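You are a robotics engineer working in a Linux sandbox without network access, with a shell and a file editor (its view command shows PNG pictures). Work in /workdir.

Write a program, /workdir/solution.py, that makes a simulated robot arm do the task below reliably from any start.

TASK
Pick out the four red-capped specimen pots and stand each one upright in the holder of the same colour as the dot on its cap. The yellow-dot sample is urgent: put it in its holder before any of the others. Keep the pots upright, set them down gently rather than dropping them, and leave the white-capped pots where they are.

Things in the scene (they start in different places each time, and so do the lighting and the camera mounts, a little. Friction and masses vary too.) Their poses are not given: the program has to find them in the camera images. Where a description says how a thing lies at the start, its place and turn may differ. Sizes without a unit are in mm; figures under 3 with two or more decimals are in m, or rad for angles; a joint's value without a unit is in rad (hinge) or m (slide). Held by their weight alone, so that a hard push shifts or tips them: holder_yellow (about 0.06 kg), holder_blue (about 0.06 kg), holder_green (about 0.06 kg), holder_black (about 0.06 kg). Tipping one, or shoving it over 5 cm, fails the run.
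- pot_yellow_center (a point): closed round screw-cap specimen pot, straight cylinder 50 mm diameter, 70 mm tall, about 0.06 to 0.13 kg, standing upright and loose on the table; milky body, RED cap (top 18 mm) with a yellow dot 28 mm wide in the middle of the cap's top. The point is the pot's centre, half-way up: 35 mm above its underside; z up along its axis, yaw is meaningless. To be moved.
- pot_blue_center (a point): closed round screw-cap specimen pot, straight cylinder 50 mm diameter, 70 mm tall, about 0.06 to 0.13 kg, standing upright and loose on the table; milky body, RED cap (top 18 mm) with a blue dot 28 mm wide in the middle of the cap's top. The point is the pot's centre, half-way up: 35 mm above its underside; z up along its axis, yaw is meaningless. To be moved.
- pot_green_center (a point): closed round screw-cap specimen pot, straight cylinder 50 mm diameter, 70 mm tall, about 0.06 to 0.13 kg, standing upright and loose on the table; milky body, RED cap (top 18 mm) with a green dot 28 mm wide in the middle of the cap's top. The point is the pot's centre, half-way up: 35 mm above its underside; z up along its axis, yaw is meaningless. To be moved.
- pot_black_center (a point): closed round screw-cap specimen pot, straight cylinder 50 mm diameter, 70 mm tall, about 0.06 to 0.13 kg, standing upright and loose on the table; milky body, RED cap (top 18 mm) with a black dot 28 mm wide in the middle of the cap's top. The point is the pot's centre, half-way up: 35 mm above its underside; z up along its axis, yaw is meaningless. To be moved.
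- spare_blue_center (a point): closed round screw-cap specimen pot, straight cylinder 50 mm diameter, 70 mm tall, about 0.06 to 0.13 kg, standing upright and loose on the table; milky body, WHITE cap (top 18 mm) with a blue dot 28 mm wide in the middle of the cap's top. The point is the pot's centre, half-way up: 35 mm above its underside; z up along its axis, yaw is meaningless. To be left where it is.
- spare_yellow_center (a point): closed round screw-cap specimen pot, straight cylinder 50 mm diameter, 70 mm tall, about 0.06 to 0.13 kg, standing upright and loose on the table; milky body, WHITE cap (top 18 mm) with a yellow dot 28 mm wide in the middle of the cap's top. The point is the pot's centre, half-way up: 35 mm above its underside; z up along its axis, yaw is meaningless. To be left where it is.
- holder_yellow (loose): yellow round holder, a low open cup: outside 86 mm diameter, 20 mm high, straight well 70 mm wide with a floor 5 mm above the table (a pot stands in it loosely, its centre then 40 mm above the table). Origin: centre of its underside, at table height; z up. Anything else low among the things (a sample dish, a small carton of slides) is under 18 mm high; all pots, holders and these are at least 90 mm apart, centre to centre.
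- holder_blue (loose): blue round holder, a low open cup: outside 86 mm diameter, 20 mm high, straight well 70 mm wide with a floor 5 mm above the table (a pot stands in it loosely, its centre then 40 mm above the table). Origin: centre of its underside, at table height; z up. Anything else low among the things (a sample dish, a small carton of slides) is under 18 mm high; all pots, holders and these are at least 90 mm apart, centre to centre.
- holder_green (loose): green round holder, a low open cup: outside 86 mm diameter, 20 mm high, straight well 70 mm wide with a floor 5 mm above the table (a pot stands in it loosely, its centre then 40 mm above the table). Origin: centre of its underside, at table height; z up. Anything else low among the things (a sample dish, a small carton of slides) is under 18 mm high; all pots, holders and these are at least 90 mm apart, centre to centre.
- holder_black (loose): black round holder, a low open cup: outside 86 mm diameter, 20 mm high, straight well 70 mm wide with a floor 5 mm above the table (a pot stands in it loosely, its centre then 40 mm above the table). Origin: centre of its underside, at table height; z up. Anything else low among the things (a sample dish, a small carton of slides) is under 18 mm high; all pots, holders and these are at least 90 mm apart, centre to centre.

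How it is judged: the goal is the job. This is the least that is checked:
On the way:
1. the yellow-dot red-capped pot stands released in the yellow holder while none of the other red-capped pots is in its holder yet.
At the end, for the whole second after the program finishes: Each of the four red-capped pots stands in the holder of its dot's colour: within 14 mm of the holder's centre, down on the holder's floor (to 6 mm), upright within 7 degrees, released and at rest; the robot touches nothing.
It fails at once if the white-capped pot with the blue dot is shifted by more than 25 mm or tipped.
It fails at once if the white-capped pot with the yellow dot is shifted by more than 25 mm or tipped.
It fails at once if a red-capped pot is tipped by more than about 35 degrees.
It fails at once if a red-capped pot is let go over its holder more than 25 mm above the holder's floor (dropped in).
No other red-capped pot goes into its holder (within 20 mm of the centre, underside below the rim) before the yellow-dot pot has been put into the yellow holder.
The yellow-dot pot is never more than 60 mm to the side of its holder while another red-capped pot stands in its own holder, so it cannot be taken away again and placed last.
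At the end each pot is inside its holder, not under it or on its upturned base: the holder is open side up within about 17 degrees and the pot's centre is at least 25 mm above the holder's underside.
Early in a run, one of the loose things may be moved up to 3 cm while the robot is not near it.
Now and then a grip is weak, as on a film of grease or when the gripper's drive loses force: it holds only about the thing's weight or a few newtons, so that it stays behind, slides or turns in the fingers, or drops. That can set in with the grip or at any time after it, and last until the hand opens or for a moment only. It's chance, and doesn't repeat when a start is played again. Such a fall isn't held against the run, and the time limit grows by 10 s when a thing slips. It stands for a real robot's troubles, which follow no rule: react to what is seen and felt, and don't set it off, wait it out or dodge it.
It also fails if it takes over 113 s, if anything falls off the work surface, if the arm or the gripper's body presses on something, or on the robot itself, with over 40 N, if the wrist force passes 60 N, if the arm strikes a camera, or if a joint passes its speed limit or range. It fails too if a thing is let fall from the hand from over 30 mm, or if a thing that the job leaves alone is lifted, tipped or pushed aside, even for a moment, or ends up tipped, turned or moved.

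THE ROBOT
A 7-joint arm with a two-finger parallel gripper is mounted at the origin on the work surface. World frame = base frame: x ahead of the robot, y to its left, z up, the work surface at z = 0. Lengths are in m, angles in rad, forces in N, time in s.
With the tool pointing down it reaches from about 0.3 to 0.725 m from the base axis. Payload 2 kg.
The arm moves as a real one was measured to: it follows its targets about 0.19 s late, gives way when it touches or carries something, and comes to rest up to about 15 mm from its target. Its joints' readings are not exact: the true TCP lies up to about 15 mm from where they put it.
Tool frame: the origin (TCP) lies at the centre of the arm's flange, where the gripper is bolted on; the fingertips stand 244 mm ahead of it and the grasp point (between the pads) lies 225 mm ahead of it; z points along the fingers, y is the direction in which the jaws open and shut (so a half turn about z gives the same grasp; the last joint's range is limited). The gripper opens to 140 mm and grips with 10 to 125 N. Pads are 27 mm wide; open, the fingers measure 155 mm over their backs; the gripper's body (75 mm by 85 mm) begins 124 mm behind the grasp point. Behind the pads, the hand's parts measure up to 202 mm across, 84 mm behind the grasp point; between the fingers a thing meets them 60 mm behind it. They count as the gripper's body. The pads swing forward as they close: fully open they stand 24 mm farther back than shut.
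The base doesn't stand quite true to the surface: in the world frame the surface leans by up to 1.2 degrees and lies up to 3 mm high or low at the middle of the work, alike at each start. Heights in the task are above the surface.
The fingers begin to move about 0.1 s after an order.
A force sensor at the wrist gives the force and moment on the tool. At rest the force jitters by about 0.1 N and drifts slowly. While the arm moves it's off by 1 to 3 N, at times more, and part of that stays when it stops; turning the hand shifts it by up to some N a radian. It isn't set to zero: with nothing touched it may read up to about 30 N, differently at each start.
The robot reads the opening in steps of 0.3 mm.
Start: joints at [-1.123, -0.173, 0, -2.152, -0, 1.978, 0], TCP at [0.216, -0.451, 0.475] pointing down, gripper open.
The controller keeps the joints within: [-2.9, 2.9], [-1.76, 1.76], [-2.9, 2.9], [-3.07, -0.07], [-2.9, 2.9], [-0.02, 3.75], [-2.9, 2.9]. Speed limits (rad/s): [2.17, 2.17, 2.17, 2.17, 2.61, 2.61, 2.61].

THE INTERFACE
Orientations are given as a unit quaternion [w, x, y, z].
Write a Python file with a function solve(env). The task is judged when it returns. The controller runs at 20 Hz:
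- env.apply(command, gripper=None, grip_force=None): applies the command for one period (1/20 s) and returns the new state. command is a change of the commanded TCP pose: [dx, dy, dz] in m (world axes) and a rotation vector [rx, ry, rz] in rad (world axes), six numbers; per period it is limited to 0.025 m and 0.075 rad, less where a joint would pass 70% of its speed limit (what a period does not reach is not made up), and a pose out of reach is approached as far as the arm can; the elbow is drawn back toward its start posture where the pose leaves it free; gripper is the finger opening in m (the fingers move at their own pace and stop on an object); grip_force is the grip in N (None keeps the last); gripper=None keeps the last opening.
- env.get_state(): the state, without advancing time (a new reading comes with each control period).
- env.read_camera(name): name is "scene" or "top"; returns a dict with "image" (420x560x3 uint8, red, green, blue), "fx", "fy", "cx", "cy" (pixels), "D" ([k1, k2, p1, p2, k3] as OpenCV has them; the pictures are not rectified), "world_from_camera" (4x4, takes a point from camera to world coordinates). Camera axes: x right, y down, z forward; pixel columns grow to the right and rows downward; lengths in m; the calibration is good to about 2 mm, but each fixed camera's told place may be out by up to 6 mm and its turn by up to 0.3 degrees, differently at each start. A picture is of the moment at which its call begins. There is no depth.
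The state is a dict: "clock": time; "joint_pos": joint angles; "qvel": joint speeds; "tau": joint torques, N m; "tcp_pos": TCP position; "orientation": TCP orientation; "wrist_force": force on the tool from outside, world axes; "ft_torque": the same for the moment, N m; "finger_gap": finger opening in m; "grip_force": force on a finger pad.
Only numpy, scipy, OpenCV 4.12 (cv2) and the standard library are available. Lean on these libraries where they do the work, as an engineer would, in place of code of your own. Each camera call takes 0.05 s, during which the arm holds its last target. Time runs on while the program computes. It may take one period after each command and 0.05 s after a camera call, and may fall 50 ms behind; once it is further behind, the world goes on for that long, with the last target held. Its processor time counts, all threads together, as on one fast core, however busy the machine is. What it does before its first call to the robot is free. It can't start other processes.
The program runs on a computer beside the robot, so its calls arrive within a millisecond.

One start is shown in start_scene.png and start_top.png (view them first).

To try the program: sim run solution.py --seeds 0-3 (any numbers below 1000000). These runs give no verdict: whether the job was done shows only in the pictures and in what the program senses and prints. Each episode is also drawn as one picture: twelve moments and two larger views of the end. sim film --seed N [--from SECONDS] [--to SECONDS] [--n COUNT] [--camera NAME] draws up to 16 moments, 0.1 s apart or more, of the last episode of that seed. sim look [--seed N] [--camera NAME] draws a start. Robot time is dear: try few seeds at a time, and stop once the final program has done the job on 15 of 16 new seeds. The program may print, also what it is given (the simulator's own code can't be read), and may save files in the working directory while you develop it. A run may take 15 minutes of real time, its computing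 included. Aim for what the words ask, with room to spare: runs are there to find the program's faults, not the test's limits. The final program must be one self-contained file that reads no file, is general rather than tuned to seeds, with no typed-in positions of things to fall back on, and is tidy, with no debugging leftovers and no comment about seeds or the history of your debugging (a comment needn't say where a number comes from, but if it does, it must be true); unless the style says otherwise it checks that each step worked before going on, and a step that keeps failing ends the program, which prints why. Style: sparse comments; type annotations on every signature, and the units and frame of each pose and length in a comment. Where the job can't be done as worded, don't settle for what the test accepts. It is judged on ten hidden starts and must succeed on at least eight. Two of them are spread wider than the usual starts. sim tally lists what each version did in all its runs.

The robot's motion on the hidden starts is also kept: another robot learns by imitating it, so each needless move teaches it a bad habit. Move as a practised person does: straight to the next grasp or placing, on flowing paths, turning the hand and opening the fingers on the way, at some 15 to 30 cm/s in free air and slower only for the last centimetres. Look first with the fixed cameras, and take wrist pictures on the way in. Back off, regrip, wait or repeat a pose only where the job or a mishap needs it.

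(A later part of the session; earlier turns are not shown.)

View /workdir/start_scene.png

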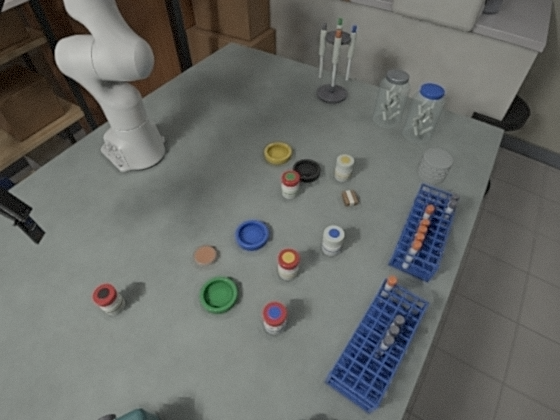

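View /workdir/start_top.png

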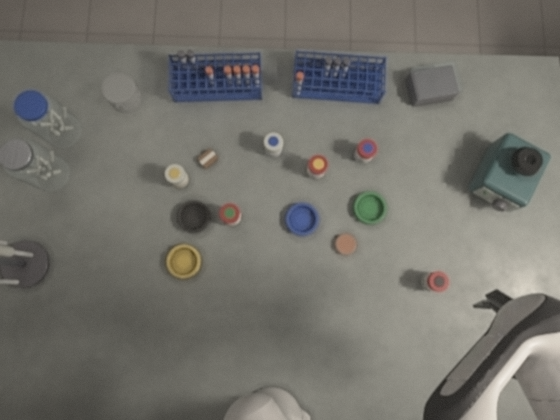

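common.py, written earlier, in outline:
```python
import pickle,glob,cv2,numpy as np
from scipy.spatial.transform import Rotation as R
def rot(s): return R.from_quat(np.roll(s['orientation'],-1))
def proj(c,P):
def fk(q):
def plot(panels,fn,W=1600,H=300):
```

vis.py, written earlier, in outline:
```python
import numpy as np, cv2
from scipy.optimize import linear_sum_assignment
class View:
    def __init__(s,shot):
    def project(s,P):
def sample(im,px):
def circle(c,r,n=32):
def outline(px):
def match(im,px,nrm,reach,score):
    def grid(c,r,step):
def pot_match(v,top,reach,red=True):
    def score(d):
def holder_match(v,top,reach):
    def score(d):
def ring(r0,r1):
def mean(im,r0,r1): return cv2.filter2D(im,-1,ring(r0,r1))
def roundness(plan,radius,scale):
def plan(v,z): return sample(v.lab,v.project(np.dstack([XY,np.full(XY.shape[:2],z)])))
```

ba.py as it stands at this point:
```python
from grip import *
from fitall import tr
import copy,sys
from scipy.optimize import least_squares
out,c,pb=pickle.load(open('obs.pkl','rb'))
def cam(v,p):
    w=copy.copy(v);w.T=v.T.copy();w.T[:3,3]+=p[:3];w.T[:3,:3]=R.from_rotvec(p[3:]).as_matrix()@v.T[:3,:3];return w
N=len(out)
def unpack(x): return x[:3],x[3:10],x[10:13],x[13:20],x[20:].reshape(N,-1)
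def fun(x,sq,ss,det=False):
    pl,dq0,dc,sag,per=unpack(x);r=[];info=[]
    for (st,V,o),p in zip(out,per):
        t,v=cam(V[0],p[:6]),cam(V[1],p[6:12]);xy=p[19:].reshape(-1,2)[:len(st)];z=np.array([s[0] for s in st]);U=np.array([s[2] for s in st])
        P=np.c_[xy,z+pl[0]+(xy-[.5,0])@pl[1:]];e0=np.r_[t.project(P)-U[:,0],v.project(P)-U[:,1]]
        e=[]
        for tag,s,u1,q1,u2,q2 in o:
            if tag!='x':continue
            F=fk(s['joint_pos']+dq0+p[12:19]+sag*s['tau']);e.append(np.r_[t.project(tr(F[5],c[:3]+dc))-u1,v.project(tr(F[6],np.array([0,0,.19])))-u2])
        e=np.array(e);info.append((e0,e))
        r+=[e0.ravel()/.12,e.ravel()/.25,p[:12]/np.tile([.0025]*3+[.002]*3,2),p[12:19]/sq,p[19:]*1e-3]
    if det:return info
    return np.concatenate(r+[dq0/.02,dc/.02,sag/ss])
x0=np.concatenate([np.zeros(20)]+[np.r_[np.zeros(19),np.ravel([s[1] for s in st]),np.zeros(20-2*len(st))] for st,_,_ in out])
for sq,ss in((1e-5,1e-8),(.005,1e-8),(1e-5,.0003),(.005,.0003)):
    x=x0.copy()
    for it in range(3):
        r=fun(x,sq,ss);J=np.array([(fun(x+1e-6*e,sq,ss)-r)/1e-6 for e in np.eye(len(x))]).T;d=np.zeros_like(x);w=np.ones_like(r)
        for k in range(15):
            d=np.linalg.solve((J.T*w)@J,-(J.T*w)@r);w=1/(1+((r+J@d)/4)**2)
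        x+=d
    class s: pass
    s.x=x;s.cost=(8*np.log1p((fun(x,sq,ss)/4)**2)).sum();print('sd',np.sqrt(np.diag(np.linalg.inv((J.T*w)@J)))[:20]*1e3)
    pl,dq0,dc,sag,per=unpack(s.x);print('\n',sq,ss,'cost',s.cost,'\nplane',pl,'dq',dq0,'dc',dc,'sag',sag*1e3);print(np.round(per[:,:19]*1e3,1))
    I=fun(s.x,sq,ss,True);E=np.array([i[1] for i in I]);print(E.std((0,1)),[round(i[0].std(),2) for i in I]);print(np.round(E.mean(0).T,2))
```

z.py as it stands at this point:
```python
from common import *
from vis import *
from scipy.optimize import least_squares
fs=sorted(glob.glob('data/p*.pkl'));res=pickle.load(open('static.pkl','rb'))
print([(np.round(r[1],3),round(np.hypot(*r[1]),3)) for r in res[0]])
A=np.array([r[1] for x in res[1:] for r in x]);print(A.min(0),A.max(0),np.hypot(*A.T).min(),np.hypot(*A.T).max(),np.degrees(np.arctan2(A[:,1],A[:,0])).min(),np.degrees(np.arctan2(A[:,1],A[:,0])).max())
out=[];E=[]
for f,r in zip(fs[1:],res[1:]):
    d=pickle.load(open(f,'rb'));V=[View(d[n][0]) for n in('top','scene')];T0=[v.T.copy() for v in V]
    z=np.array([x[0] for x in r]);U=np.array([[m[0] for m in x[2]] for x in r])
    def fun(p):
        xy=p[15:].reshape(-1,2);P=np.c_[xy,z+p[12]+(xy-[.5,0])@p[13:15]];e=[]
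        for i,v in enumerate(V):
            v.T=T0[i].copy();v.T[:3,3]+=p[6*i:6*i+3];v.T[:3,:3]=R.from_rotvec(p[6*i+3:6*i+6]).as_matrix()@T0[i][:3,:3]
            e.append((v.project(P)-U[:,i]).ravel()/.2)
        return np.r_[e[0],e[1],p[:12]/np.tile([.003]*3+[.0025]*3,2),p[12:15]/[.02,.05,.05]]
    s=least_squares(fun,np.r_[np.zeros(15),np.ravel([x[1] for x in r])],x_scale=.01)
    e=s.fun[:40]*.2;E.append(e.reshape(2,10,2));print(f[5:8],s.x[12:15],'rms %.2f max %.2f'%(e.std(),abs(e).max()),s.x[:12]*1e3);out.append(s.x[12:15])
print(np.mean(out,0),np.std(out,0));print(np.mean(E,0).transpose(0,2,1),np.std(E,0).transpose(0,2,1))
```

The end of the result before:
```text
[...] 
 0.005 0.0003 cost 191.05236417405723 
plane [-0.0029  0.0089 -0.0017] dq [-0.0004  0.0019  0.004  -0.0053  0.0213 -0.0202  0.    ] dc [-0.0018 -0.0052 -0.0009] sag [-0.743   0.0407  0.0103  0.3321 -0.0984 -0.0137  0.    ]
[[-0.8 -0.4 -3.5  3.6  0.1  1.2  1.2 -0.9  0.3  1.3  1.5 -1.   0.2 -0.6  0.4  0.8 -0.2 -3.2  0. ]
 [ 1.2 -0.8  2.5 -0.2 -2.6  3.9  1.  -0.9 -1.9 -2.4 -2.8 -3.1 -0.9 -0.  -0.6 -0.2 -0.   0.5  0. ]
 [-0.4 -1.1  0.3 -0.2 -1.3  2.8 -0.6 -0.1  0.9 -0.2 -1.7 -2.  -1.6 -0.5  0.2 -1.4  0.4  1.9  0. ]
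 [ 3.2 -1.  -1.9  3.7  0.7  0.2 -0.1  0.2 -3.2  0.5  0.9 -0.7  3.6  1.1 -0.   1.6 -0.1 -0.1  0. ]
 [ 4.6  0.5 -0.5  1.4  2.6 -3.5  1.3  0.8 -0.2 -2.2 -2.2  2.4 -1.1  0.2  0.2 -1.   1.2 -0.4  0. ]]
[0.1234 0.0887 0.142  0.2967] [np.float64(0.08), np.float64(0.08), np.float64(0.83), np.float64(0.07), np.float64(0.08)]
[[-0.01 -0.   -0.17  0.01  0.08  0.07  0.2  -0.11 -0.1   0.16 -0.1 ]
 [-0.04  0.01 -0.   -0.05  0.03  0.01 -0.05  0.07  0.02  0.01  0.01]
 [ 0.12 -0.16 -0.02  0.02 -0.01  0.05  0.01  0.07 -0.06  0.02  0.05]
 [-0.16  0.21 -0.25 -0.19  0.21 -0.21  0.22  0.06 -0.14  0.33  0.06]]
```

```bash
cd /workdir; python3 - <<'E'
s=open('ba.py').read()
s=s.replace("((1e-5,1e-8),(.005,1e-8),(1e-5,.0003),(.005,.0003))","((1e-5,1e-8),)")
s+='''
for (st,V,o),p in list(zip(out,per))[:2]:
    t,v=cam(V[0],p[:6]),cam(V[1],p[6:12])
    for tag,s,u1,q1,u2,q2 in o:
        if tag=='x':continue
        def f(q):
            F=fk(q+dq0);return np.r_[t.project(tr(F[5],c[:3]+dc))-u1,v.project(tr(F[6],np.array([0,0,.19])))-u2]
        e=f(s['joint_pos']);print(np.round(e,1),np.round(f(s['joint_pos']+.05*s['qvel'])-e,1),round(q1,2),round(q2,2))
'''
exec(s)
E
cat > z.py <<'E'
from common import *
from vis import *
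fs=sorted(glob.glob('data/p*.pkl'));res=pickle.load(open('static.pkl','rb'))
im=np.full((800,1600,3),255,'uint8')
for f,r in zip(fs,res):
    d=pickle.load(open(f,'rb'));V=[View(d[n][0]) for n in('top','scene')]
    for z,xy,m in r:
        for k,(v,(u,q)) in enumerate(zip(V,m)):
            c=np.r_[xy,z];o=u-v.project(c)
            g=lambda rad:np.median(sample(v.lab,(v.project(circle(c,rad))+o)[None])[0],0)
            if z>.05:
                for rad,col in((.006,(0,0,0) if g(.0195)[1]>10 else (200,200,0)),(.0195,(0,0,255))):
                    a=g(rad);cv2.circle(im,(int(400+6*a[1]),int(400-6*a[2])),3,col,-1 if k else 1)
            else:
                a=g(.025);cv2.circle(im,(int(1200+6*a[1]),int(400-6*a[2])),3,(0,0,0),-1 if k else 1)
for x in(400,1200):
    for r in(60,120,240):cv2.circle(im,(x,400),r,(200,200,200))
cv2.imwrite('o.png',im)
E
python3 z.py
```

View /workdir/o.png

```text
sd [ 0.6764  1.0604  0.6982  0.953   0.9272  1.0228  1.6529  2.9036  2.9626 20.      0.8871  0.9685  0.7707  0.      0.      0.      0.      0.      0.      0.    ]

 1e-05 1e-08 cost 218.06095439770593 
plane [-0.004   0.0083 -0.0022] dq [-0.0019  0.0003  0.0051 -0.0007  0.0213 -0.0174  0.    ] dc [-0.0016 -0.0047 -0.0011] sag [-0.  0.  0.  0. -0. -0.  0.]
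[[-1.6 -0.3 -4.5  3.3 -0.5  1.   1.5 -1.4 -1.   1.2  2.4 -1.3  0.  -0.   0.  -0.   0.  -0.   0. ]
 [ 1.5 -0.5  2.5  0.  -1.5  5.7  1.5  0.5 -2.9 -2.5 -2.3 -1.6 -0.  -0.  -0.   0.  -0.   0.   0. ]
 [ 0.4 -0.7  0.8 -0.   0.3  4.6 -0.3  0.9  0.1 -0.1 -1.3 -0.7 -0.  -0.  -0.  -0.  -0.   0.   0. ]
 [ 3.1 -2.2 -2.6  3.9  1.6 -2.7 -2.  -1.8 -4.2 -0.1  1.7 -3.6  0.   0.   0.   0.  -0.   0.   0. ]
 [ 4.5  1.   0.   1.4  3.2 -2.2  2.2  1.2 -0.6 -2.2 -1.6  3.3 -0.   0.  -0.  -0.   0.  -0.   0. ]]
[0.2126 0.1229 0.1616 0.3185] [np.float64(0.08), np.float64(0.08), np.float64(0.83), np.float64(0.07), np.float64(0.08)]
[[-0.09 -0.07 -0.23 -0.09 -0.03 -0.03  0.32 -0.15 -0.15  0.45  0.2 ]
 [-0.09  0.   -0.02 -0.13 -0.02  0.01 -0.05  0.07  0.04  0.01  0.19]
 [ 0.16 -0.09  0.01  0.08  0.06  0.05 -0.09  0.06  0.03 -0.02 -0.15]
 [-0.17  0.17 -0.25 -0.15  0.17 -0.26  0.34  0.05 -0.22  0.37  0.11]]
[ 9.3  8.1 -0.1  0.1] [-5.3 -4.1  4.1  1.3] -0.01 0.77
[2.4 5.1 0.6 0.1] [-2.4 -5.1  4.2  1.4] 0.87 0.68
[ 7.1  4.6 -0.4  0.1] [-7.  -4.5  6.  -2.3] 0.87 0.77
[ 1.  -4.1  0.1 -0.6] [-0.8  4.3 -3.9 -5.5] 0.86 0.8
[ 2.3 -7.6  0.1 -0.1] [-2.1  7.6 -2.3  0.8] 0.88 0.74
[5.5 5.8 0.  0.4] [-5.6 -5.7  5.3 -0.8] 0.88 0.84
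[2.1 2.9 0.1 0.3] [-1.9 -3.1  2.3  0.1] 0.77 0.83
[ 6.7 -5.1  0.2 -0.1] [-6.5  5.1 -1.5 -2.7] 0.79 0.8
[-2.7 -7.2  0.2  0.6] [ 2.9  7.1 -4.2 -0.2] 0.79 0.86
[-8.1  2.8 -0.   1. ] [ 8.1 -2.6 -1.   2.8] 0.87 0.83
[-8.1 -0.6  0.   0.4] [ 8.3  0.7 -3.6  3.3] 0.86 0.81
[4.  3.4 0.6 0.5] [-4.9 -4.3  4.1  1.3] 0.4 0.78
[ 1.9  5.  -0.5 -0.2] [-2.  -5.1  4.2  1.5] 0.85 0.64
[ 6.6  4.8 -0.1 -0.2] [-6.5 -4.8  6.2 -2.3] 0.88 0.67
[ 1.3 -3.7 -0.1 -0.5] [-1.2  3.8 -3.9 -5.7] 0.88 0.68
[ 2.5 -7.4 -0.1 -0.4] [-2.5  7.4 -2.3  0.7] 0.91 0.61
[4.9 5.9 0.1 0.3] [-5.  -6.   5.4 -0.8] 0.9 0.67
[1.8 2.9 0.1 0.2] [-1.6 -3.1  2.4  0.2] 0.84 0.79
[ 7.  -4.4 -0.1 -0.2] [-6.9  4.4 -1.5 -2.8] 0.91 0.79
[-2.  -7.2 -0.   0.1] [ 2.2  7.2 -4.3 -0.3] 0.92 0.79
[-8.   2.1  0.1  0.8] [ 8.2 -2.  -1.   2.9] 0.92 0.69
[-8.2 -1.   0.   0.1] [ 8.1  1.3 -3.8  3.4] 0.92 0.69
```

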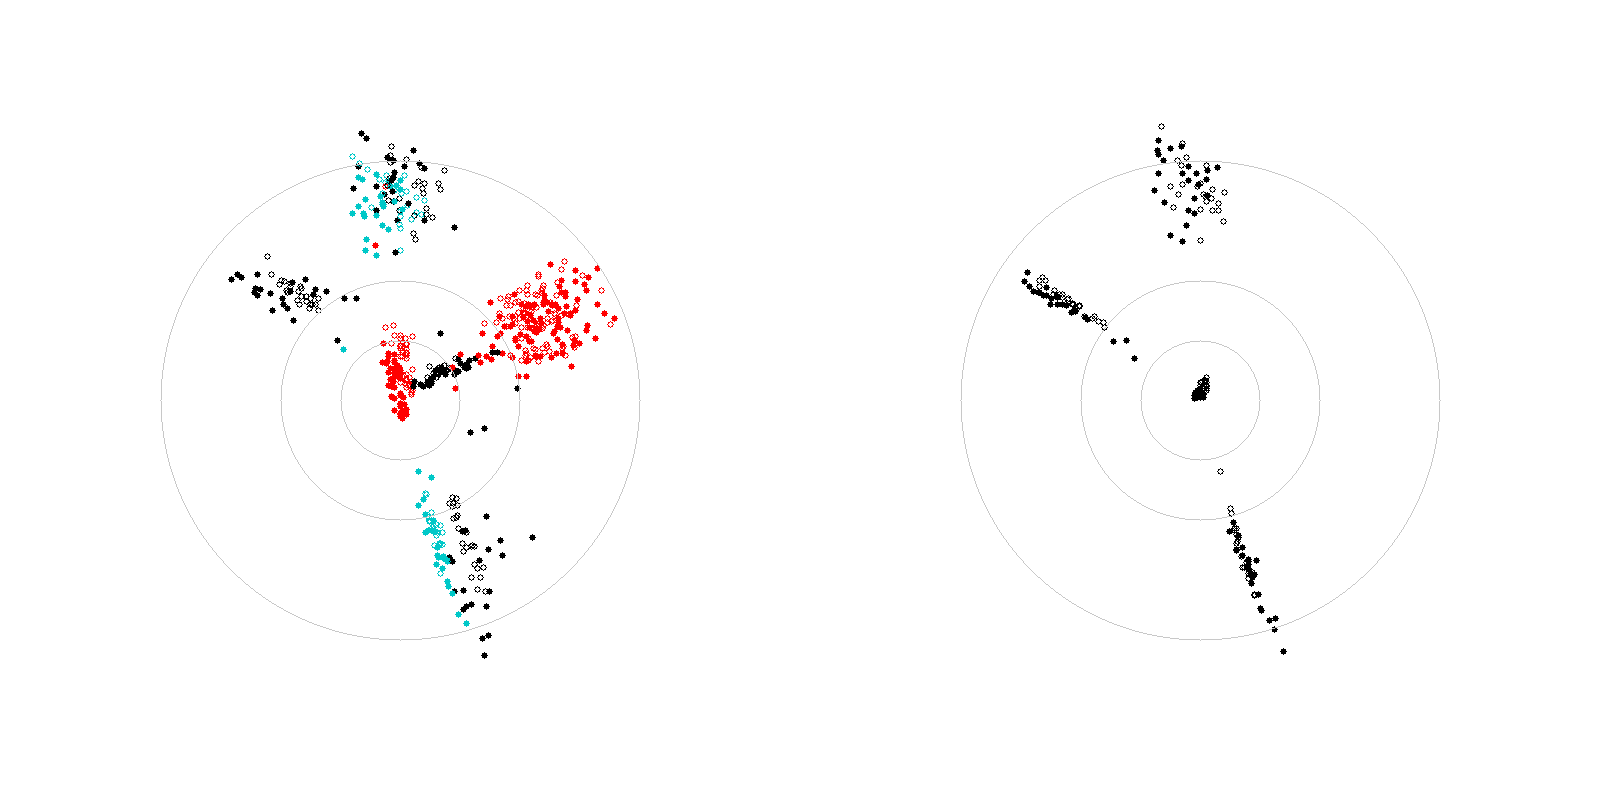

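```bash
cd /workdir; cat > solution.py <<'E'
"""Stand the four red-capped specimen pots in the holders of their dots' colours, yellow first.

Lengths are in m, angles in rad, forces in N, times in s. Unless a comment says otherwise, places are
in the table frame: the base frame, tilted and lifted so that the work surface is z = 0.
The hand is steered by its "foot", the point where the underside of a held pot has its centre.
"""
from __future__ import annotations

from dataclasses import dataclass
from itertools import permutations
from typing import Any, Callable, Iterator

import cv2
import numpy as np
from scipy.optimize import linear_sum_assignment
from scipy.spatial.transform import Rotation

Array = np.ndarray
cv2.setNumThreads(1)

# Sizes of the things, m.
POT_RADIUS, POT_HEIGHT, DOT_RADIUS = 0.025, 0.070, 0.014
HOLDER_RADIUS, HOLDER_HEIGHT, WELL_RADIUS, WELL_FLOOR = 0.043, 0.020, 0.035, 0.005
# Typical Lab (a, b) of dots and holders.
TINTS = {"yellow": (0, 32), "blue": (7, -22), "green": (-15, 15), "black": (5, 3)}

# Arm links as modified Denavit-Hartenberg (a in m, d in m, alpha in rad).
LINKS = [(0, 0.333, 0), (0, 0, -np.pi / 2), (0, 0.316, np.pi / 2), (0.0825, 0, np.pi / 2),
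         (-0.0825, 0.384, -np.pi / 2), (0, 0, np.pi / 2), (0.088, 0.107, np.pi / 2)]
# Calibration of the cell from camera pictures; only first guesses, refined during each run.
JOINT_OFFSETS = [-0.0019, 0.0003, 0.0051, -0.0007, 0.0213, -0.0174, 0.0]  # true minus read, rad
SURFACE = [-0.004, 0.0083, -0.0022]  # base frame: height at (0.5, 0) in m, slopes along x and y
WRIST_CAP = np.array([0.0864, 0.0703, -0.0011])  # centre of the dark cap, link 6 frame, m
WRIST_CAP_RADIUS, WRIST_CAP_SLANT = 0.0333, -0.25  # m; rise along y per x of link 6
# The bars of one finger at OPEN_GAP, tool frame, m: (y, z) of both ends, half thickness, half width.
FINGER_BARS = [(0.0447, 0.1547, 0.0433, 0.2371, 0.0028, 0.0126),
               (0.0287, 0.1190, 0.0506, 0.1785, 0.0047, 0.0119),
               (0.0601, 0.1190, 0.0648, 0.1645, 0.0048, 0.0122)]
FINGER_MIDDLE = np.array([0, 0, 0.19])  # tool frame, m
FOOT = np.array([0, 0, 0.266])  # tool frame, m
TIP_HEIGHT = 0.027  # open fingertips above the foot, m
OPEN_GAP, HELD_GAP = 0.080, (0.044, 0.057)  # finger opening, m
GRIP_FORCE = 45.0

PERIOD, LAG = 0.05, 0.2
TRAVEL_SPEED, LIFT_SPEED, TOUCH_SPEED = 0.27, 0.20, 0.025  # m/s
TURN_SPEED = 0.9  # rad/s
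CLEARANCE = 0.022  # least height kept over things on the way, m
TOUCH_FORCE = 3.5
ATTEMPTS = 4
CELL = 0.003  # pixel size of plan views, m


class JobFailed(Exception):
    """The job cannot be carried on."""


@dataclass(eq=False)
class Thing:
    kind: str  # "pot", "spare" or "holder"
    colour: str
    slot: slice  # where the belief keeps its (x, y)
    top: float  # height of its cap or rim, m
    seen: float = 0.0  # clock at the last sighting


# ---------------------------------------------------------------- geometry

def transform(pose: Array, points: Array) -> Array:
    """Apply a 4x4 pose to points, m."""
    return points @ pose[:3, :3].T + pose[:3, 3]


def circle(centre: Array, radius: float) -> Array:
    """Points of a level circle; centre and radius in m."""
    angle = np.linspace(0, 2 * np.pi, 32, endpoint=False)
    return centre + radius * np.c_[np.cos(angle), np.sin(angle), np.zeros(32)]


def link_pose(joints: Array) -> Array:
    """Base-frame pose (4x4, m) of the link after the given joints."""
    pose = np.eye(4)
    for (a, d, alpha), angle in zip(LINKS, joints):
        ca, sa, c, s = np.cos(alpha), np.sin(alpha), np.cos(angle), np.sin(angle)
        pose = pose @ [[c, -s, 0, a], [s * ca, c * ca, -sa, -sa * d], [s * sa, c * sa, ca, ca * d], [0, 0, 0, 1]]
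    return pose


def pointing_down(yaw: float) -> Rotation:
    return Rotation.from_euler("xz", [np.pi, yaw])


@dataclass
class Glide:
    """Smooth progress from 0 to 1: speed up, cruise, slow down. Times in s."""
    cruise: float
    ramp: float

    def __post_init__(self) -> None:
        self.cruise = max(self.cruise, 0.6 * self.ramp)
        self.duration = self.cruise + self.ramp

    def at(self, time: float | Array) -> Array:
        def run_up(t: float | Array) -> Array:
            u = np.clip(t / self.ramp, 0, 1)
            return self.ramp * (u ** 3 - u ** 4 / 2) + np.maximum(t - self.ramp, 0)
        return (run_up(time) - run_up(time - self.cruise)) / self.cruise

    def time_of(self, progress: Array) -> Array:
        times = np.linspace(0, self.duration, 60)
        return np.interp(progress, self.at(times), times)


def ground_track(start: Array, goal: Array, progress: float | Array) -> Array:
    """The straight line between two (x, y) in m, bowed outward where it would pass too near the base."""
    share = np.asarray(progress)[..., None]
    line = start + np.linspace(0, 1, 21)[:, None] * (goal - start)
    nearest = line[np.linalg.norm(line, axis=1).argmin()]
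    least = min(0.33, np.linalg.norm(start), np.linalg.norm(goal))
    bow = nearest * max(least / np.linalg.norm(nearest) - 1, 0)
    return start + share * (goal - start) + 4 * share * (1 - share) * bow


# ---------------------------------------------------------------- belief

class Belief:
    """Extended Kalman filter over the cameras' mounting errors, the arm's calibration and the things' places."""
    CAMERAS = {"top": slice(0, 6), "scene": slice(6, 12)}  # shift in m and turn in rad, base frame
    JOINTS, PLANE = slice(12, 19), slice(19, 22)

    def __init__(self) -> None:
        self.mean = np.r_[np.zeros(12), JOINT_OFFSETS, SURFACE]
        spread = np.r_[([0.003] * 3 + [0.0025] * 3) * 2, [0.002] * 4, [0.004] * 3, 0.0015, 0.002, 0.002]
        self.cov = np.diag(spread ** 2)

    def add(self, xy: Array) -> slice:
        """Start tracking a place, m."""
        slot = slice(len(self.mean), len(self.mean) + 2)
        self.mean, self.cov = np.r_[self.mean, xy], np.pad(self.cov, (0, 2))
        self.reset(slot, xy)
        return slot

    def reset(self, slot: slice, xy: Array) -> None:
        """Forget what was known of a place and take a rough new one, m."""
        self.mean[slot] = xy
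        self.cov[slot, :] = self.cov[:, slot] = 0
        self.cov[slot, slot] = np.eye(2) * 0.02 ** 2

    def table_from_base(self) -> Array:
        height, slope_x, slope_y = self.mean[self.PLANE]
        pose = np.eye(4)
        pose[:3, :3] = cv2.Rodrigues(np.array([-slope_y, slope_x, 0]))[0]
        pose[2, 3] = 0.5 * slope_x - height
        return pose

    def link(self, joints: Array, number: int = 7) -> Array:
        """True pose (4x4, m) of an arm link for the joint readings; link 7 is the tool."""
        return self.table_from_base() @ link_pose((joints + self.mean[self.JOINTS])[:number])

    def camera(self, name: str, told: Array) -> Array:
        """True pose (4x4, m) of a camera, given its told pose in the base frame."""
        error, pose = self.mean[self.CAMERAS[name]], told.copy()
        pose[:3, :3] = cv2.Rodrigues(error[3:])[0] @ told[:3, :3]
        pose[:3, 3] += error[:3]
        return self.table_from_base() @ pose

    def observe(self, picture: Picture, point: Callable[[], Array], part: slice, pixel: Array, noise: float) -> None:
        """Take in that point(), which depends on the given part of the belief, was seen at a pixel."""
        expected = picture.project(point())
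        jacobian = np.zeros((2, len(self.mean)))
        for i in np.r_[self.CAMERAS[picture.name], self.PLANE, part]:
            self.mean[i] += 1e-5
            jacobian[:, i] = (picture.project(point()) - expected) / 1e-5
            self.mean[i] -= 1e-5
        surprise = pixel - expected
        weight = np.linalg.inv(jacobian @ self.cov @ jacobian.T + noise ** 2 * np.eye(2))
        if surprise @ weight @ surprise < 25:
            gain = self.cov @ jacobian.T @ weight
            self.mean += gain @ surprise
            self.cov -= gain @ jacobian @ self.cov


# ---------------------------------------------------------------- vision

def sample(image: Array, pixels: Array) -> Array:
    """Interpolate an image at a 2-D array of pixels."""
    return cv2.remap(image, np.float32(pixels), None, cv2.INTER_LINEAR, borderMode=cv2.BORDER_REPLICATE)


def outward_normals(loop: Array) -> Array:
    tangent = np.roll(loop, -1, axis=0) - np.roll(loop, 1, axis=0)
    normal = np.c_[tangent[:, 1], -tangent[:, 0]] / np.linalg.norm(tangent, axis=1, keepdims=True)
    return normal * np.sign(np.sum((loop - loop.mean(axis=0)) * normal))


def fit_outline(image: Array, pixels: Array, normals: Array, reach: int,
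                rate: Callable[[Array], Array]) -> tuple[Array, float]:
    """Best shift of an outline in pixels, and its rating; rate() judges the image's steps across the outline."""
    shift = np.zeros(2)
    for steps in (np.arange(-reach, reach + 1), np.linspace(-1, 1, 11)):
        shifts = shift + np.dstack(np.meshgrid(steps, steps)).reshape(-1, 2)
        tried = pixels + shifts[:, None]
        rating = rate(sample(image, tried + 0.75 * normals) - sample(image, tried - 0.75 * normals)).mean(axis=1)
        shift = shifts[rating.argmax()]
    return np.average(shifts, axis=0, weights=np.maximum(rating - 0.97 * rating.max(), 1e-9)), float(rating.max())


def plan_grid(centre: Array, reach: float | Array) -> Array:
    """(x, y) in m of each pixel of a plan view that reaches so far (m) from its centre."""
    nx, ny = (np.broadcast_to(reach, 2) / CELL).astype(int)
    return centre + CELL * np.moveaxis(np.mgrid[-nx:nx + 1, -ny:ny + 1], 0, -1)


def nearest_colour(tint: Array) -> str:
    return min(TINTS, key=lambda colour: np.linalg.norm(tint - TINTS[colour]))


class Picture:
    """A rectified camera picture with the robot's state at that moment."""

    def __init__(self, env: Any, name: str, belief: Belief) -> None:
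        state = env.get_state()
        shot = env.read_camera(name)
        self.name, self.belief, self.told_pose = name, belief, shot["world_from_camera"]
        self.clock, self.joints, self.gap = state["clock"], state["joint_pos"], state["finger_gap"]
        self.matrix = np.array([[shot["fx"], 0, shot["cx"]], [0, shot["fy"], shot["cy"]], [0, 0, 1]])
        image = cv2.undistort(shot["image"], self.matrix, np.asarray(shot["D"], float))
        self.lab = cv2.cvtColor(image, cv2.COLOR_RGB2Lab) - np.float32([0, 128, 128])
        self.brightness = np.log(np.maximum.reduce(cv2.split(image)) + np.float32(15))

    def pose(self) -> Array:
        """The camera's pose, 4x4, m."""
        return self.belief.camera(self.name, self.told_pose)

    def project(self, points: Array) -> Array:
        """Pixels of points given in m."""
        pose = self.pose()
        rays = (points - pose[:3, 3]) @ (pose[:3, :3] @ self.matrix.T)
        return rays[..., :2] / rays[..., 2:]

    def back_project(self, pixel: Array, height: float) -> Array:
        """The point (m) at a height (m) that a pixel shows."""
        pose = self.pose()
        ray = pose[:3, :3] @ np.linalg.solve(self.matrix, np.r_[pixel, 1])
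        return pose[:3, 3] + ray * (height - pose[2, 3]) / ray[2]

    def roundness(self, grid: Array, height: float, kind: str) -> Array:
        """How well (0 to 1) the two circles of a cap or rim at a height (m) fit around each place of the grid."""
        radii, faint = ((WELL_RADIUS, HOLDER_RADIUS), 2) if kind == "holder" else ((DOT_RADIUS, POT_RADIUS), 4)
        plan = sample(self.lab, self.project(np.dstack([grid, np.full(grid.shape[:2], height)])))
        gx, gy = cv2.Sobel(plan, -1, 0, 1, scale=1 / 8), cv2.Sobel(plan, -1, 1, 0, scale=1 / 8)
        xx, yy, xy = (np.einsum("ijk,ijk->ij", a, b) for a, b in ((gx, gx), (gy, gy), (gx, gy)))
        energy = xx + yy + faint ** 2
        offsets = plan_grid(np.zeros(2), radii[1] + CELL)
        rings = [abs(np.linalg.norm(offsets, axis=-1) - radius) <= 0.7 * CELL for radius in radii]
        weight = sum(ring / ring.sum() for ring in rings) / 2
        angle = 2 * np.arctan2(offsets[..., 1], offsets[..., 0])
        return (cv2.filter2D((xx - yy) / energy, -1, weight * np.cos(angle))
                + cv2.filter2D(2 * xy / energy, -1, weight * np.sin(angle)))

    def centre_pixel(self, top: Array, kind: str) -> Array:
        """Exact pixel of the centre of a cap or rim that lies close to top (m)."""
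        if kind == "holder":
            inner, outer = self.project(circle(top, WELL_RADIUS)), self.project(circle(top, HOLDER_RADIUS))
            base = self.project(circle(top - [0, 0, HOLDER_HEIGHT], HOLDER_RADIUS))
            near_side = outward_normals(outer) @ (base - outer).mean(axis=0) > 0
            normals = np.r_[outward_normals(inner), outward_normals(outer)]
            outer, scale = np.where(near_side[:, None], base, outer), np.float32([0.04, 0.067, 0.067])
        else:
            inner, outer = self.project(circle(top, DOT_RADIUS)), self.project(circle(top, POT_RADIUS))
            normals = np.r_[outward_normals(inner), outward_normals(outer)]
            scale = np.float32([0.016, 0.04, 0.04])

        def rate(step: Array) -> Array:
            edge = np.tanh(np.linalg.norm(step * scale, axis=-1))
            edge[:, :len(inner)] *= step[:, :len(inner), 0] > 0 if kind == "holder" else 2
            return edge

        return self.project(top) + fit_outline(self.lab, np.r_[inner, outer], normals, 1, rate)[0]

    def tint(self, top: Array, radius: float) -> Array:
        """Median Lab (a, b) on a circle around top; both in m."""
        return np.median(sample(self.lab, self.project(circle(top, radius))[None])[0, :, 1:], axis=0)

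    def own_tint(self, top: Array, kind: str) -> Array:
        return self.tint(top, HOLDER_RADIUS - 0.005 if kind == "holder" else DOT_RADIUS / 2)

    def redness(self, top: Array) -> float:
        return float(self.tint(top, (DOT_RADIUS + POT_RADIUS) / 2)[0])

    def find(self, thing: Thing, around: Array, reach: float, least: float = 0.6) -> Array | None:
        """Pixel of a pot's cap or a holder's rim, if it is in plain view within reach (m) of a point (m)."""
        grid = plan_grid(around[:2], reach + HOLDER_RADIUS + CELL)
        fit = self.roundness(grid, around[2], thing.kind)
        peaks = (fit == cv2.dilate(fit, np.ones((9, 9), np.uint8))) & (fit > least)
        peaks &= np.linalg.norm(grid - around[:2], axis=-1) <= reach
        for xy in grid[peaks][np.argsort(-fit[peaks])]:
            top = np.r_[xy, around[2]]
            if (nearest_colour(self.own_tint(top, thing.kind)) == thing.colour
                    and (thing.kind == "holder" or self.redness(top) > 7)):
                return self.centre_pixel(top, thing.kind)
        return None

    def sight_dark_part(self, number: int, centre: Array, pixels: Array, normals: Array, reach: int) -> None:
        """Refine the belief from a dark outline on an arm link; centre is in that link's frame, m."""
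        def point() -> Array:
            return transform(self.belief.link(self.joints, number), centre)

        shift, rating = fit_outline(self.brightness, pixels, normals, reach, lambda step: np.tanh(step / 0.3))
        if rating > 0.55:
            self.belief.observe(self, point, Belief.JOINTS, self.project(point()) + shift, 0.6)

    def sight_wrist(self) -> None:
        x, z, _ = circle(np.zeros(3), WRIST_CAP_RADIUS).T
        rim = self.project(transform(self.belief.link(self.joints, 6), WRIST_CAP + np.c_[x, WRIST_CAP_SLANT * x, z]))
        self.sight_dark_part(6, WRIST_CAP, rim, outward_normals(rim), 14)

    def sight_fingers(self) -> None:
        tool, zoom = self.belief.link(self.joints), 4
        view = tool[:3, 3] - self.pose()[:3, 3]
        edge_on = abs(view @ tool[:3, 0]) < 0.4 * np.linalg.norm(view[:2])
        if edge_on or abs(self.gap - OPEN_GAP) > 0.002:
            return
        bars = [[(x, side * (y + dy), z) for y, z in ((y0, z0), (y1, z1)) for dy in (-thick, thick) for x in (-wide, wide)]
                for y0, z0, y1, z1, thick, wide in FINGER_BARS for side in (-1, 1)]
        corners = self.project(transform(tool, np.array(bars)))
        origin = corners.min(axis=(0, 1)) - 3
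        corners = np.int32(np.round((corners - origin) * zoom))
        mask = np.zeros(corners.max(axis=(0, 1))[::-1] + 3 * zoom, np.uint8)
        for bar in corners:
            cv2.fillConvexPoly(mask, cv2.convexHull(bar), 255)
        edge = np.vstack(cv2.findContours(mask, cv2.RETR_LIST, cv2.CHAIN_APPROX_NONE)[0])[::2 * zoom, 0]
        gy, gx = np.gradient(cv2.GaussianBlur(np.float32(mask), (0, 0), 2))
        inward = np.c_[gx[edge[:, 1], edge[:, 0]], gy[edge[:, 1], edge[:, 0]]]
        normals = -inward / (np.linalg.norm(inward, axis=1, keepdims=True) + 1e-6)
        self.sight_dark_part(7, FINGER_MIDDLE, origin + edge / zoom, normals, 7)


def survey(pictures: list[Picture], belief: Belief) -> list[Thing]:
    """Find and name the six pots and four holders, and register the cameras to each other by them."""
    grid = plan_grid(np.array([0.47, 0]), np.array([0.39, 0.63]))
    things = []
    for kind, height, count in (("pot", POT_HEIGHT, 6), ("holder", HOLDER_HEIGHT, 4)):
        fits = [picture.roundness(grid, height, kind) for picture in pictures]
        nearby = [cv2.dilate(fit, np.ones((9, 9), np.uint8)) for fit in fits]
        joint = np.maximum(fits[0] + nearby[1], fits[1] + nearby[0]) + np.maximum(*fits)
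        for other in things:
            joint[np.linalg.norm(grid - belief.mean[other.slot], axis=-1) < 0.05] = 0
        found, tints, redness = [], [], []
        for _ in range(count):
            xy = grid.reshape(-1, 2)[joint.argmax()]
            distance = np.linalg.norm(grid - xy, axis=-1)
            joint[distance < 0.05] = 0
            local = [np.where(distance < 0.02, fit, 0) for fit in fits]
            sights = [(picture, np.r_[grid.reshape(-1, 2)[fit.argmax()], height])
                      for picture, fit in zip(pictures, local) if fit.max() > 0.55]
            if not sights:
                raise JobFailed(f"only {len(found)} of the {count} {kind}s are in view")
            thing = Thing(kind, "", belief.add(xy), height)
            tints.append(np.mean([picture.own_tint(top, kind) for picture, top in sights], axis=0))
            redness.append(np.mean([picture.redness(top) for picture, top in sights]))
            for picture, pixel in [(picture, picture.centre_pixel(top, kind)) for picture, top in sights]:
                belief.observe(picture, lambda: np.r_[belief.mean[thing.slot], height], thing.slot, pixel, 0.25)
            found.append(thing)
        order = np.argsort(redness)[::-1]
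        for i in order[4:]:
            found[i].kind = "spare"
        mismatch = [[np.sum((tints[i] - tint) ** 2) for tint in TINTS.values()] for i in order[:4]]
        for row, column in zip(*linear_sum_assignment(mismatch)):
            found[order[row]].colour = list(TINTS)[column]
        things += found
    return things


# ---------------------------------------------------------------- arm

class Arm:
    """Makes the foot follow a path with the hand upright, trimming out the arm's friction and calibration error."""

    def __init__(self, env: Any, belief: Belief) -> None:
        self.env, self.belief = env, belief
        self.state = env.get_state()
        # Commanded TCP pose, base frame, m.
        self.sent_place = np.array(self.state["tcp_pos"])
        self.sent_turn = Rotation.from_quat(np.roll(self.state["orientation"], -1))
        self.target, turn = self.foot()
        self.yaw = float(turn.as_euler("xyz")[2])
        self.place_trim = self.sent_place + self.sent_turn.apply(FOOT) - self.target
        self.turn_trim = (self.sent_turn * pointing_down(self.yaw).inv()).as_rotvec()
        self.history = [np.r_[self.clock(), self.target, self.yaw]]
        self.lift_forces = [self.state["wrist_force"][2]]
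        self.gap = OPEN_GAP

    def clock(self) -> float:
        return self.env.get_state()["clock"]

    def foot(self) -> tuple[Array, Rotation]:
        """Where the foot is (m) and how the hand is turned."""
        tool = self.belief.link(self.state["joint_pos"])
        return transform(tool, FOOT), Rotation.from_matrix(tool[:3, :3])

    def holding(self) -> bool:
        return HELD_GAP[0] < self.state["finger_gap"] < HELD_GAP[1]

    def step(self, target: Array, yaw: float, trim: bool = True) -> None:
        """One control period toward a foot target, m."""
        self.target, self.yaw = np.array(target), yaw
        self.history = self.history[-12:] + [np.r_[self.clock() + PERIOD, target, yaw]]
        turn = Rotation.from_rotvec(self.turn_trim) * pointing_down(yaw)
        move = target + self.place_trim - turn.apply(FOOT) - self.sent_place
        spin = (turn * self.sent_turn.inv()).as_rotvec()
        move *= min(1, 0.0245 / (np.linalg.norm(move) + 1e-9))
        spin *= min(1, 0.074 / (np.linalg.norm(spin) + 1e-9))
        self.sent_place, self.sent_turn = self.sent_place + move, Rotation.from_rotvec(spin) * self.sent_turn
        self.state = self.env.apply(np.r_[move, spin], gripper=self.gap, grip_force=GRIP_FORCE)
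        self.lift_forces.append(self.state["wrist_force"][2])
        if trim:
            times, *columns = np.transpose(self.history)
            due = np.array([np.interp(self.state["clock"] - LAG, times, column) for column in columns])
            place, turn = self.foot()
            turn_error = (pointing_down(due[3]) * turn.inv()).as_rotvec()
            self.place_trim = np.clip(self.place_trim + 0.13 * (due[:3] - place), -0.035, 0.035)
            self.turn_trim = np.clip(self.turn_trim + 0.08 * turn_error, -0.08, 0.08)

    def hold(self) -> None:
        self.step(self.target, self.yaw, trim=False)

    def close(self) -> bool:
        """Grip; True if there is a pot between the fingers."""
        self.gap = 0.03
        for _ in range(20):
            before = self.state["finger_gap"]
            self.hold()
            if before < HELD_GAP[1] and abs(self.state["finger_gap"] - before) < 0.0005:
                break
        return self.holding()

    def open(self) -> None:
        self.gap = OPEN_GAP
        for _ in range(20):
            self.hold()
            if self.state["finger_gap"] > HELD_GAP[1]:
                return
        raise JobFailed("the fingers do not open")


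# ---------------------------------------------------------------- the job

class Job:
    def __init__(self, env: Any) -> None:
        self.env, self.belief = env, Belief()
        pictures = [Picture(env, name, self.belief) for name in ("top", "scene")]
        self.things = survey(pictures, self.belief)
        self.viewpoint = pictures[1].pose()[:2, 3]  # (x, y) of the scene camera, m
        self.pots = {thing.colour: thing for thing in self.things if thing.kind == "pot"}
        self.holders = {thing.colour: thing for thing in self.things if thing.kind == "holder"}
        self.arm = Arm(env, self.belief)
        self.next_look = 0.0
        self.unchecked: list[Thing] = []  # pots that were set down and have not been seen since
        self.slide = 0.0  # how far the held pot has slid down in the fingers, m

    def place_of(self, thing: Thing) -> Array:
        """(x, y), m."""
        return self.belief.mean[thing.slot].copy()

    def is_home(self, colour: str) -> bool:
        return bool(np.linalg.norm(self.place_of(self.pots[colour]) - self.place_of(self.holders[colour])) < 0.012)

    def track(self, picture: Picture, thing: Thing, reach: float = 0.04) -> bool:
        """Look for a thing within reach (m) of its last place, and follow it if it has moved."""
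        pixel = picture.find(thing, np.r_[self.place_of(thing), thing.top], reach)
        if pixel is None:
            return False
        xy = picture.back_project(pixel, thing.top)[:2]
        if np.linalg.norm(xy - self.place_of(thing)) > 0.0025:
            self.belief.reset(thing.slot, xy)
            self.belief.observe(picture, lambda: np.r_[self.place_of(thing), thing.top], thing.slot, pixel, 0.25)
        thing.seen = picture.clock
        return True

    def look(self, wanted: Thing, held: Thing | None = None) -> None:
        """Now and then, take a picture on the way."""
        if self.arm.clock() < self.next_look:
            return
        picture = Picture(self.env, "scene", self.belief)
        self.next_look = picture.clock + 0.4
        if held is None:
            picture.sight_fingers()
        else:
            self.measure_slide(picture, held)
        self.track(picture, wanted)
        self.unchecked = [pot for pot in self.unchecked if not self.track(picture, pot)]

    def measure_slide(self, picture: Picture, pot: Thing) -> None:
        tool = self.belief.link(picture.joints)
        slides = np.arange(-0.006, 0.045, 0.0005)
        caps = transform(tool, FOOT + np.outer(slides - POT_HEIGHT, [0, 0, 1]))
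        pixel = picture.find(pot, transform(tool, FOOT + [0, 0, self.slide - POT_HEIGHT]), 0.04, 0.45)
        if pixel is not None:
            miss = np.linalg.norm(picture.project(caps) - pixel, axis=1)
            if miss.min() < 2.5:
                self.slide = float(slides[miss.argmin()])

    def choose_yaw(self, place: Array, pot: Thing) -> float:
        """Hand yaw at a place (m): little turning, fingers clear of other pots, and the camera seeing between them."""
        to_camera = self.viewpoint - place
        facing = np.arctan2(to_camera[1], to_camera[0])
        yaws = facing + np.linspace(-np.pi / 2, np.pi / 2, 61)
        cost = 0.5 * abs(yaws - self.arm.yaw) + 2 * np.maximum(abs(yaws - facing) - 0.4, 0)
        cost += 100 * (abs(np.arctan2(place[1], place[0]) - yaws) > 2.5)
        backs = (OPEN_GAP / 2 + 0.008) * np.c_[np.sin(yaws), -np.cos(yaws)]
        for other in self.things:
            if other.kind != "holder" and other is not pot:
                room = np.linalg.norm(place + [backs, -backs] - self.place_of(other), axis=-1).min(axis=0) - POT_RADIUS
                cost += 100 * np.maximum(0.03 - room, 0)
        return float(yaws[cost.argmin()])

    def heights_needed(self, track: Array, held: Thing | None) -> Array:
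        """Least foot height (m) at each (x, y) of a track, m."""
        from_start, to_goal = (np.linalg.norm(track - track[end], axis=1) for end in (0, -1))
        under_way = np.minimum(from_start, to_goal) > 0.004
        needed = under_way * (HOLDER_HEIGHT + CLEARANCE)
        for other in self.things:
            if other.kind != "holder" and other is not held:
                near = np.linalg.norm(track - self.place_of(other), axis=1) < 0.09
                over = other.top + CLEARANCE - (0 if held else TIP_HEIGHT + 0.01)
                needed = np.maximum(needed, near * under_way * over)
        return needed

    def travel(self, aim: Thing, height: float, held: Thing | None) -> Iterator[None]:
        """One flowing move up, across and down to a foot height (m) at a thing; yields after each period."""
        arm = self.arm
        start, start_yaw, goal = arm.target, arm.yaw, self.place_of(aim)
        yaw = self.choose_yaw(goal, held or aim)
        shares = np.linspace(0, 1, 201)
        needed = self.heights_needed(ground_track(start[:2], goal, shares), held)
        cruise = max(needed.max(), HOLDER_HEIGHT + CLEARANCE) + 0.02
        across = Glide(max(np.linalg.norm(goal - start[:2]) / TRAVEL_SPEED, abs(yaw - start_yaw) / TURN_SPEED,
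                           (start[2] - cruise) / LIFT_SPEED), 0.55)
        up = Glide((cruise - start[2]) / LIFT_SPEED, 0.35) if cruise > start[2] else across
        down = Glide((cruise - height) / LIFT_SPEED, 0.55)
        passing = across.time_of(shares)
        rising, falling = needed > start[2], needed > height
        set_off = np.max(up.time_of((needed[rising] - start[2]) / (cruise - start[2])) - passing[rising], initial=0)
        sink_at = set_off + np.max(passing[falling] - down.time_of((cruise - needed[falling]) / (cruise - height)),
                                   initial=across.duration - down.duration / 2)
        began, time = arm.clock(), 0.0
        while time < sink_at + down.duration:
            elapsed = arm.clock() + PERIOD - began - time
            drift = self.place_of(aim) - goal
            goal = goal + drift * min(0.5, 0.004 / (np.linalg.norm(drift) + 1e-9))
            if time > sink_at and np.linalg.norm(drift) > 0.005:
                sink_at += elapsed
            time += elapsed
            share = across.at(time - set_off)
            z = start[2] + (cruise - start[2]) * up.at(time) + (height - cruise) * down.at(time - sink_at)
            arm.step(np.r_[ground_track(start[:2], goal, share), z], start_yaw + (yaw - start_yaw) * share)
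            yield

    def rise(self, height: float) -> None:
        """Straight up to a foot height, m."""
        start, began = self.arm.target, self.arm.clock()
        up = Glide((height - start[2]) / LIFT_SPEED, 0.35)
        while (time := self.arm.clock() - began) < up.duration + LAG:
            self.arm.step(start + [0, 0, (height - start[2]) * up.at(time + PERIOD)], self.arm.yaw)

    def pick(self, pot: Thing) -> bool:
        arm = self.arm
        for count, _ in enumerate(self.travel(pot, 0.0, None)):
            if arm.clock() < 4 and count % 7 == 3:
                Picture(self.env, "top", self.belief).sight_wrist()
            elif arm.target[2] > 0.035:
                self.look(pot)
        for _ in range(20):
            if np.linalg.norm(arm.foot()[0] - arm.target) < 0.003:
                break
            arm.step(arm.target, arm.yaw)
        self.slide = 0.0
        return arm.close()

    def put(self, pot: Thing, holder: Thing) -> bool:
        arm = self.arm
        mark = len(arm.lift_forces)
        for _ in self.travel(holder, WELL_FLOOR + 0.004, pot):
            if not arm.holding():
                return False
            if arm.target[2] > 0.02:
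                self.look(holder, pot)
        free = np.median(arm.lift_forces[mark:])
        while np.mean(arm.lift_forces[-2:]) < free + TOUCH_FORCE and arm.target[2] > WELL_FLOOR - 0.012:
            arm.step(arm.target - [0, 0, TOUCH_SPEED * PERIOD], arm.yaw)
        foot = arm.foot()[0]
        arm.target[2] = foot[2]
        arm.open()
        self.belief.reset(pot.slot, foot[:2])
        pot.top = POT_HEIGHT + WELL_FLOOR
        self.unchecked.append(pot)
        return True

    def next_colour(self) -> str | None:
        """Yellow first, then the order with the least travel empty-handed."""
        left = [colour for colour in self.pots if not self.is_home(colour)]
        if "yellow" in left:
            return "yellow"

        def empty_travel(order: tuple[str, ...]) -> float:
            starts = [self.arm.target[:2]] + [self.place_of(self.holders[colour]) for colour in order]
            return sum(np.linalg.norm(self.place_of(self.pots[colour]) - start) for colour, start in zip(order, starts))

        return min(permutations(left), key=empty_travel)[0] if left else None

    def run(self) -> None:
        while colour := self.next_colour():
            if not (self.pick(self.pots[colour]) and self.put(self.pots[colour], self.holders[colour])):
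                for _ in range(20): self.arm.hold()
                raise JobFailed("lost")
        self.rise(0.08)
        self.look(self.unchecked[-1])


def solve(env: Any) -> None:
    try:
        Job(env).run()
        print("All four pots stand in their holders.")
    except JobFailed as reason:
        print(f"Stopped: {reason}.")
E
cat > dev.py <<'E'
import sys,os,pickle,glob,time,types,numpy as np
S=types.ModuleType('sol');sys.modules['sol']=S
exec(compile(open('/workdir/solution.py').read(),'solution.py','exec'),S.__dict__)
np.set_printoptions(precision=1,suppress=True,linewidth=160)
class Env:
    def __init__(s,e):s.e=e;s.log=[];s.pics=[];s.job=None;s.ev=[]
    def get_state(s):return s.e.get_state()
    def apply(s,c,gripper=None,grip_force=None):
        st=s.e.apply(c,gripper=gripper,grip_force=grip_force);a=s.job.arm
        T=a.belief.link(st['joint_pos'])
        s.log.append(dict(st,target=a.target.copy(),yaw=a.yaw,foot=S.transform(T,S.FOOT),axis=T[:3,2],cmd=np.array(c),g=gripper,trim=a.place_trim.copy()));return st
    def read_camera(s,n):
        st=s.e.get_state();c=s.e.read_camera(n);s.pics.append((n,st,c));return c
def solve(env):
    E=Env(env)
    def ev(*a):E.ev.append(f"{env.get_state()['clock']:.2f} "+' '.join(map(str,a)))
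    def wrap(cls,name,after):
        f=getattr(cls,name)
        def g(self,*a,**k):
            if cls is S.Job:E.job=self
            r=f(self,*a,**k);after(self,r,*a);return r
        setattr(cls,name,g)
    def err(j,t):return (j.arm.foot()[0]-np.r_[j.place_of(t),0])*1e3
    wrap(S.Job,'__init__',lambda j,r,*a:ev('survey',[(t.kind,t.colour,*np.round(j.place_of(t),3).tolist()) for t in j.things]))
    wrap(S.Job,'pick',lambda j,r,p:ev('PICK',p.colour,r,err(j,p),'gap %.1f'%(1e3*j.arm.state['finger_gap']),'seen %.1f'%p.seen))
    wrap(S.Job,'put',lambda j,r,p,h:ev('PUT',p.colour,r,err(j,h),'slide %.1f'%(j.slide*1e3),'seen %.1f'%h.seen))
    wrap(S.Job,'measure_slide',lambda j,r,*a:ev('  slide %.1f'%(j.slide*1e3),r))
    f=S.Job.track
    def track(j,pic,t,*a):
        b=j.place_of(t);r=f(j,pic,t,*a);d=(j.place_of(t)-b)*1e3
        ev('  track' if abs(d).max()<2 else 'MOVED',pic.name,t.kind,t.colour,r,d);return r
    S.Job.track=track
    o=S.Belief.observe
    def obs(b,pic,point,part,pixel,noise):
        if part==b.JOINTS:ev('  arm',pic.name,pixel-pic.project(point()))
        o(b,pic,point,part,pixel,noise)
    S.Belief.observe=obs
    try:S.solve(E)
    finally:
        j=E.job;tag=os.getpid()
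        if j:
            import cv2
            out=[]
            for n in('top','scene'):
                p=S.Picture(E,n,j.belief)
                for c,t in j.pots.items():
                    h=j.place_of(j.holders[c]);u=p.find(t,np.r_[h,.075],.04)
                    if u is not None:out.append(f"{n[0]}:{c} {np.linalg.norm(p.back_project(u,.075)[:2]-h)*1e3:.1f}")
            ev('END',*out)
        print('log',tag);print('\n'.join(e for e in E.ev if '   ' not in e[:9] and 'survey' not in e))
        pickle.dump((E.log,E.pics,E.ev),open(f'/workdir/logs/{tag}.pkl','wb'))
E
cat > pl.py <<'E'
from common import *
import sys
log,pics,ev=pickle.load(open(f'logs/{sys.argv[1]}.pkl','rb'))
a,b=(map(float,sys.argv[2:4]) if len(sys.argv)>3 else (0,999))
log=[l for l in log if a<=l['clock']<=b]
print('\n'.join(e for e in ev if a<=float(e.split()[0])<=b))
g=lambda k:np.array([l[k] for l in log]);t=g('clock');T=g('target');F=g('foot')
e=(F-np.array([np.interp(t-.2,t,T[:,i]) for i in range(3)]).T)*1e3
tri=lambda A:[(t,A[:,i],c) for i,c in enumerate('rgb')]
v=np.gradient(F,t,axis=0)
plot([('z',[(t,T[:,2]*1e3,'k'),(t,F[:,2]*1e3,'b'),(t,g('finger_gap')*1e3,'r'),(t,g('grip_force'),'g')]),('err',tri(e)),('speed',[(t,np.linalg.norm(v,axis=1),'k'),(t,np.linalg.norm(v[:,:2],axis=1),'r')]),('F',tri(g('wrist_force')-g('wrist_force')[0])),('tilt',tri(g('axis'))[:2])],'o.png',H=260)
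E
mkdir -p logs; sim run dev.py --seeds 0-1
```

```text
seed 0: ran (31.27 s, 0.12 s of it while the program computed)
  peaks (forces smoothed over 0.04 s; joint_speed as a share of its limit): {'wrist_N': 16.97, 'joint_speed': 0.44}
  printed:
    All four pots stand in their holders.
    log 27498
    4.83 PICK yellow True [-0.  -0.3  2.4] gap 48.7 seen 2.4
    6.62 PUT yellow True [-8.2 -5.8 20.5] slide 0.0 seen 0.0
    6.92 MOVED scene pot yellow True [17.1 16.9]
    10.03 PICK green True [ 2.4 -0.8 -0.9] gap 48.7 seen 8.1
    13.78 PUT green True [2.6 1.3 1. ] slide -5.0 seen 12.4
    16.43 PICK yellow True [7.9 0.4 2.9] gap 45.5 seen 15.4
    17.18 MOVED scene holder yellow True [23.5 -2.3]
    18.38 PUT yellow True [ 2.3 -0.6 15. ] slide 16.0 seen 17.5
    20.98 PICK black True [ 6.5 -0.7  1.3] gap 48.7 seen 0.0
    23.52 PUT black True [3.2 0.7 7.1] slide -0.5 seen 22.5
    24.32 MOVED scene pot blue True [ 9.9 13. ]
    26.02 PICK blue True [6.5 2.8 2.4] gap 48.7 seen 24.7
    28.88 PUT blue True [6.6 4.1 6.9] slide 3.0 seen 27.9
    29.98 END t:green 2.4 t:blue 7.9 t:black 3.6
seed 1: ran (14.42 s, 0.12 s of it while the program computed)
  peaks (forces smoothed over 0.04 s; joint_speed as a share of its limit): {'wrist_N': 29.6, 'joint_speed': 0.35}
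  printed:
    Stopped: lost.
    log 27499
    3.92 PICK yellow True [-1.2 -0.2  2.8] gap 48.7 seen 1.9
    8.07 PUT yellow True [6.1 0.3 4.9] slide -0.5 seen 7.1
    12.03 PICK blue False [ 4.4  0.9 16.2] gap 76.8 seen 0.0
    13.12 END t:yellow 7.6 s:yellow 7.6
seed 0 drawn, picture: /workdir/pics/film_36_0.png
seed 1 drawn, picture: /workdir/pics/film_36_1.png
2 run
```

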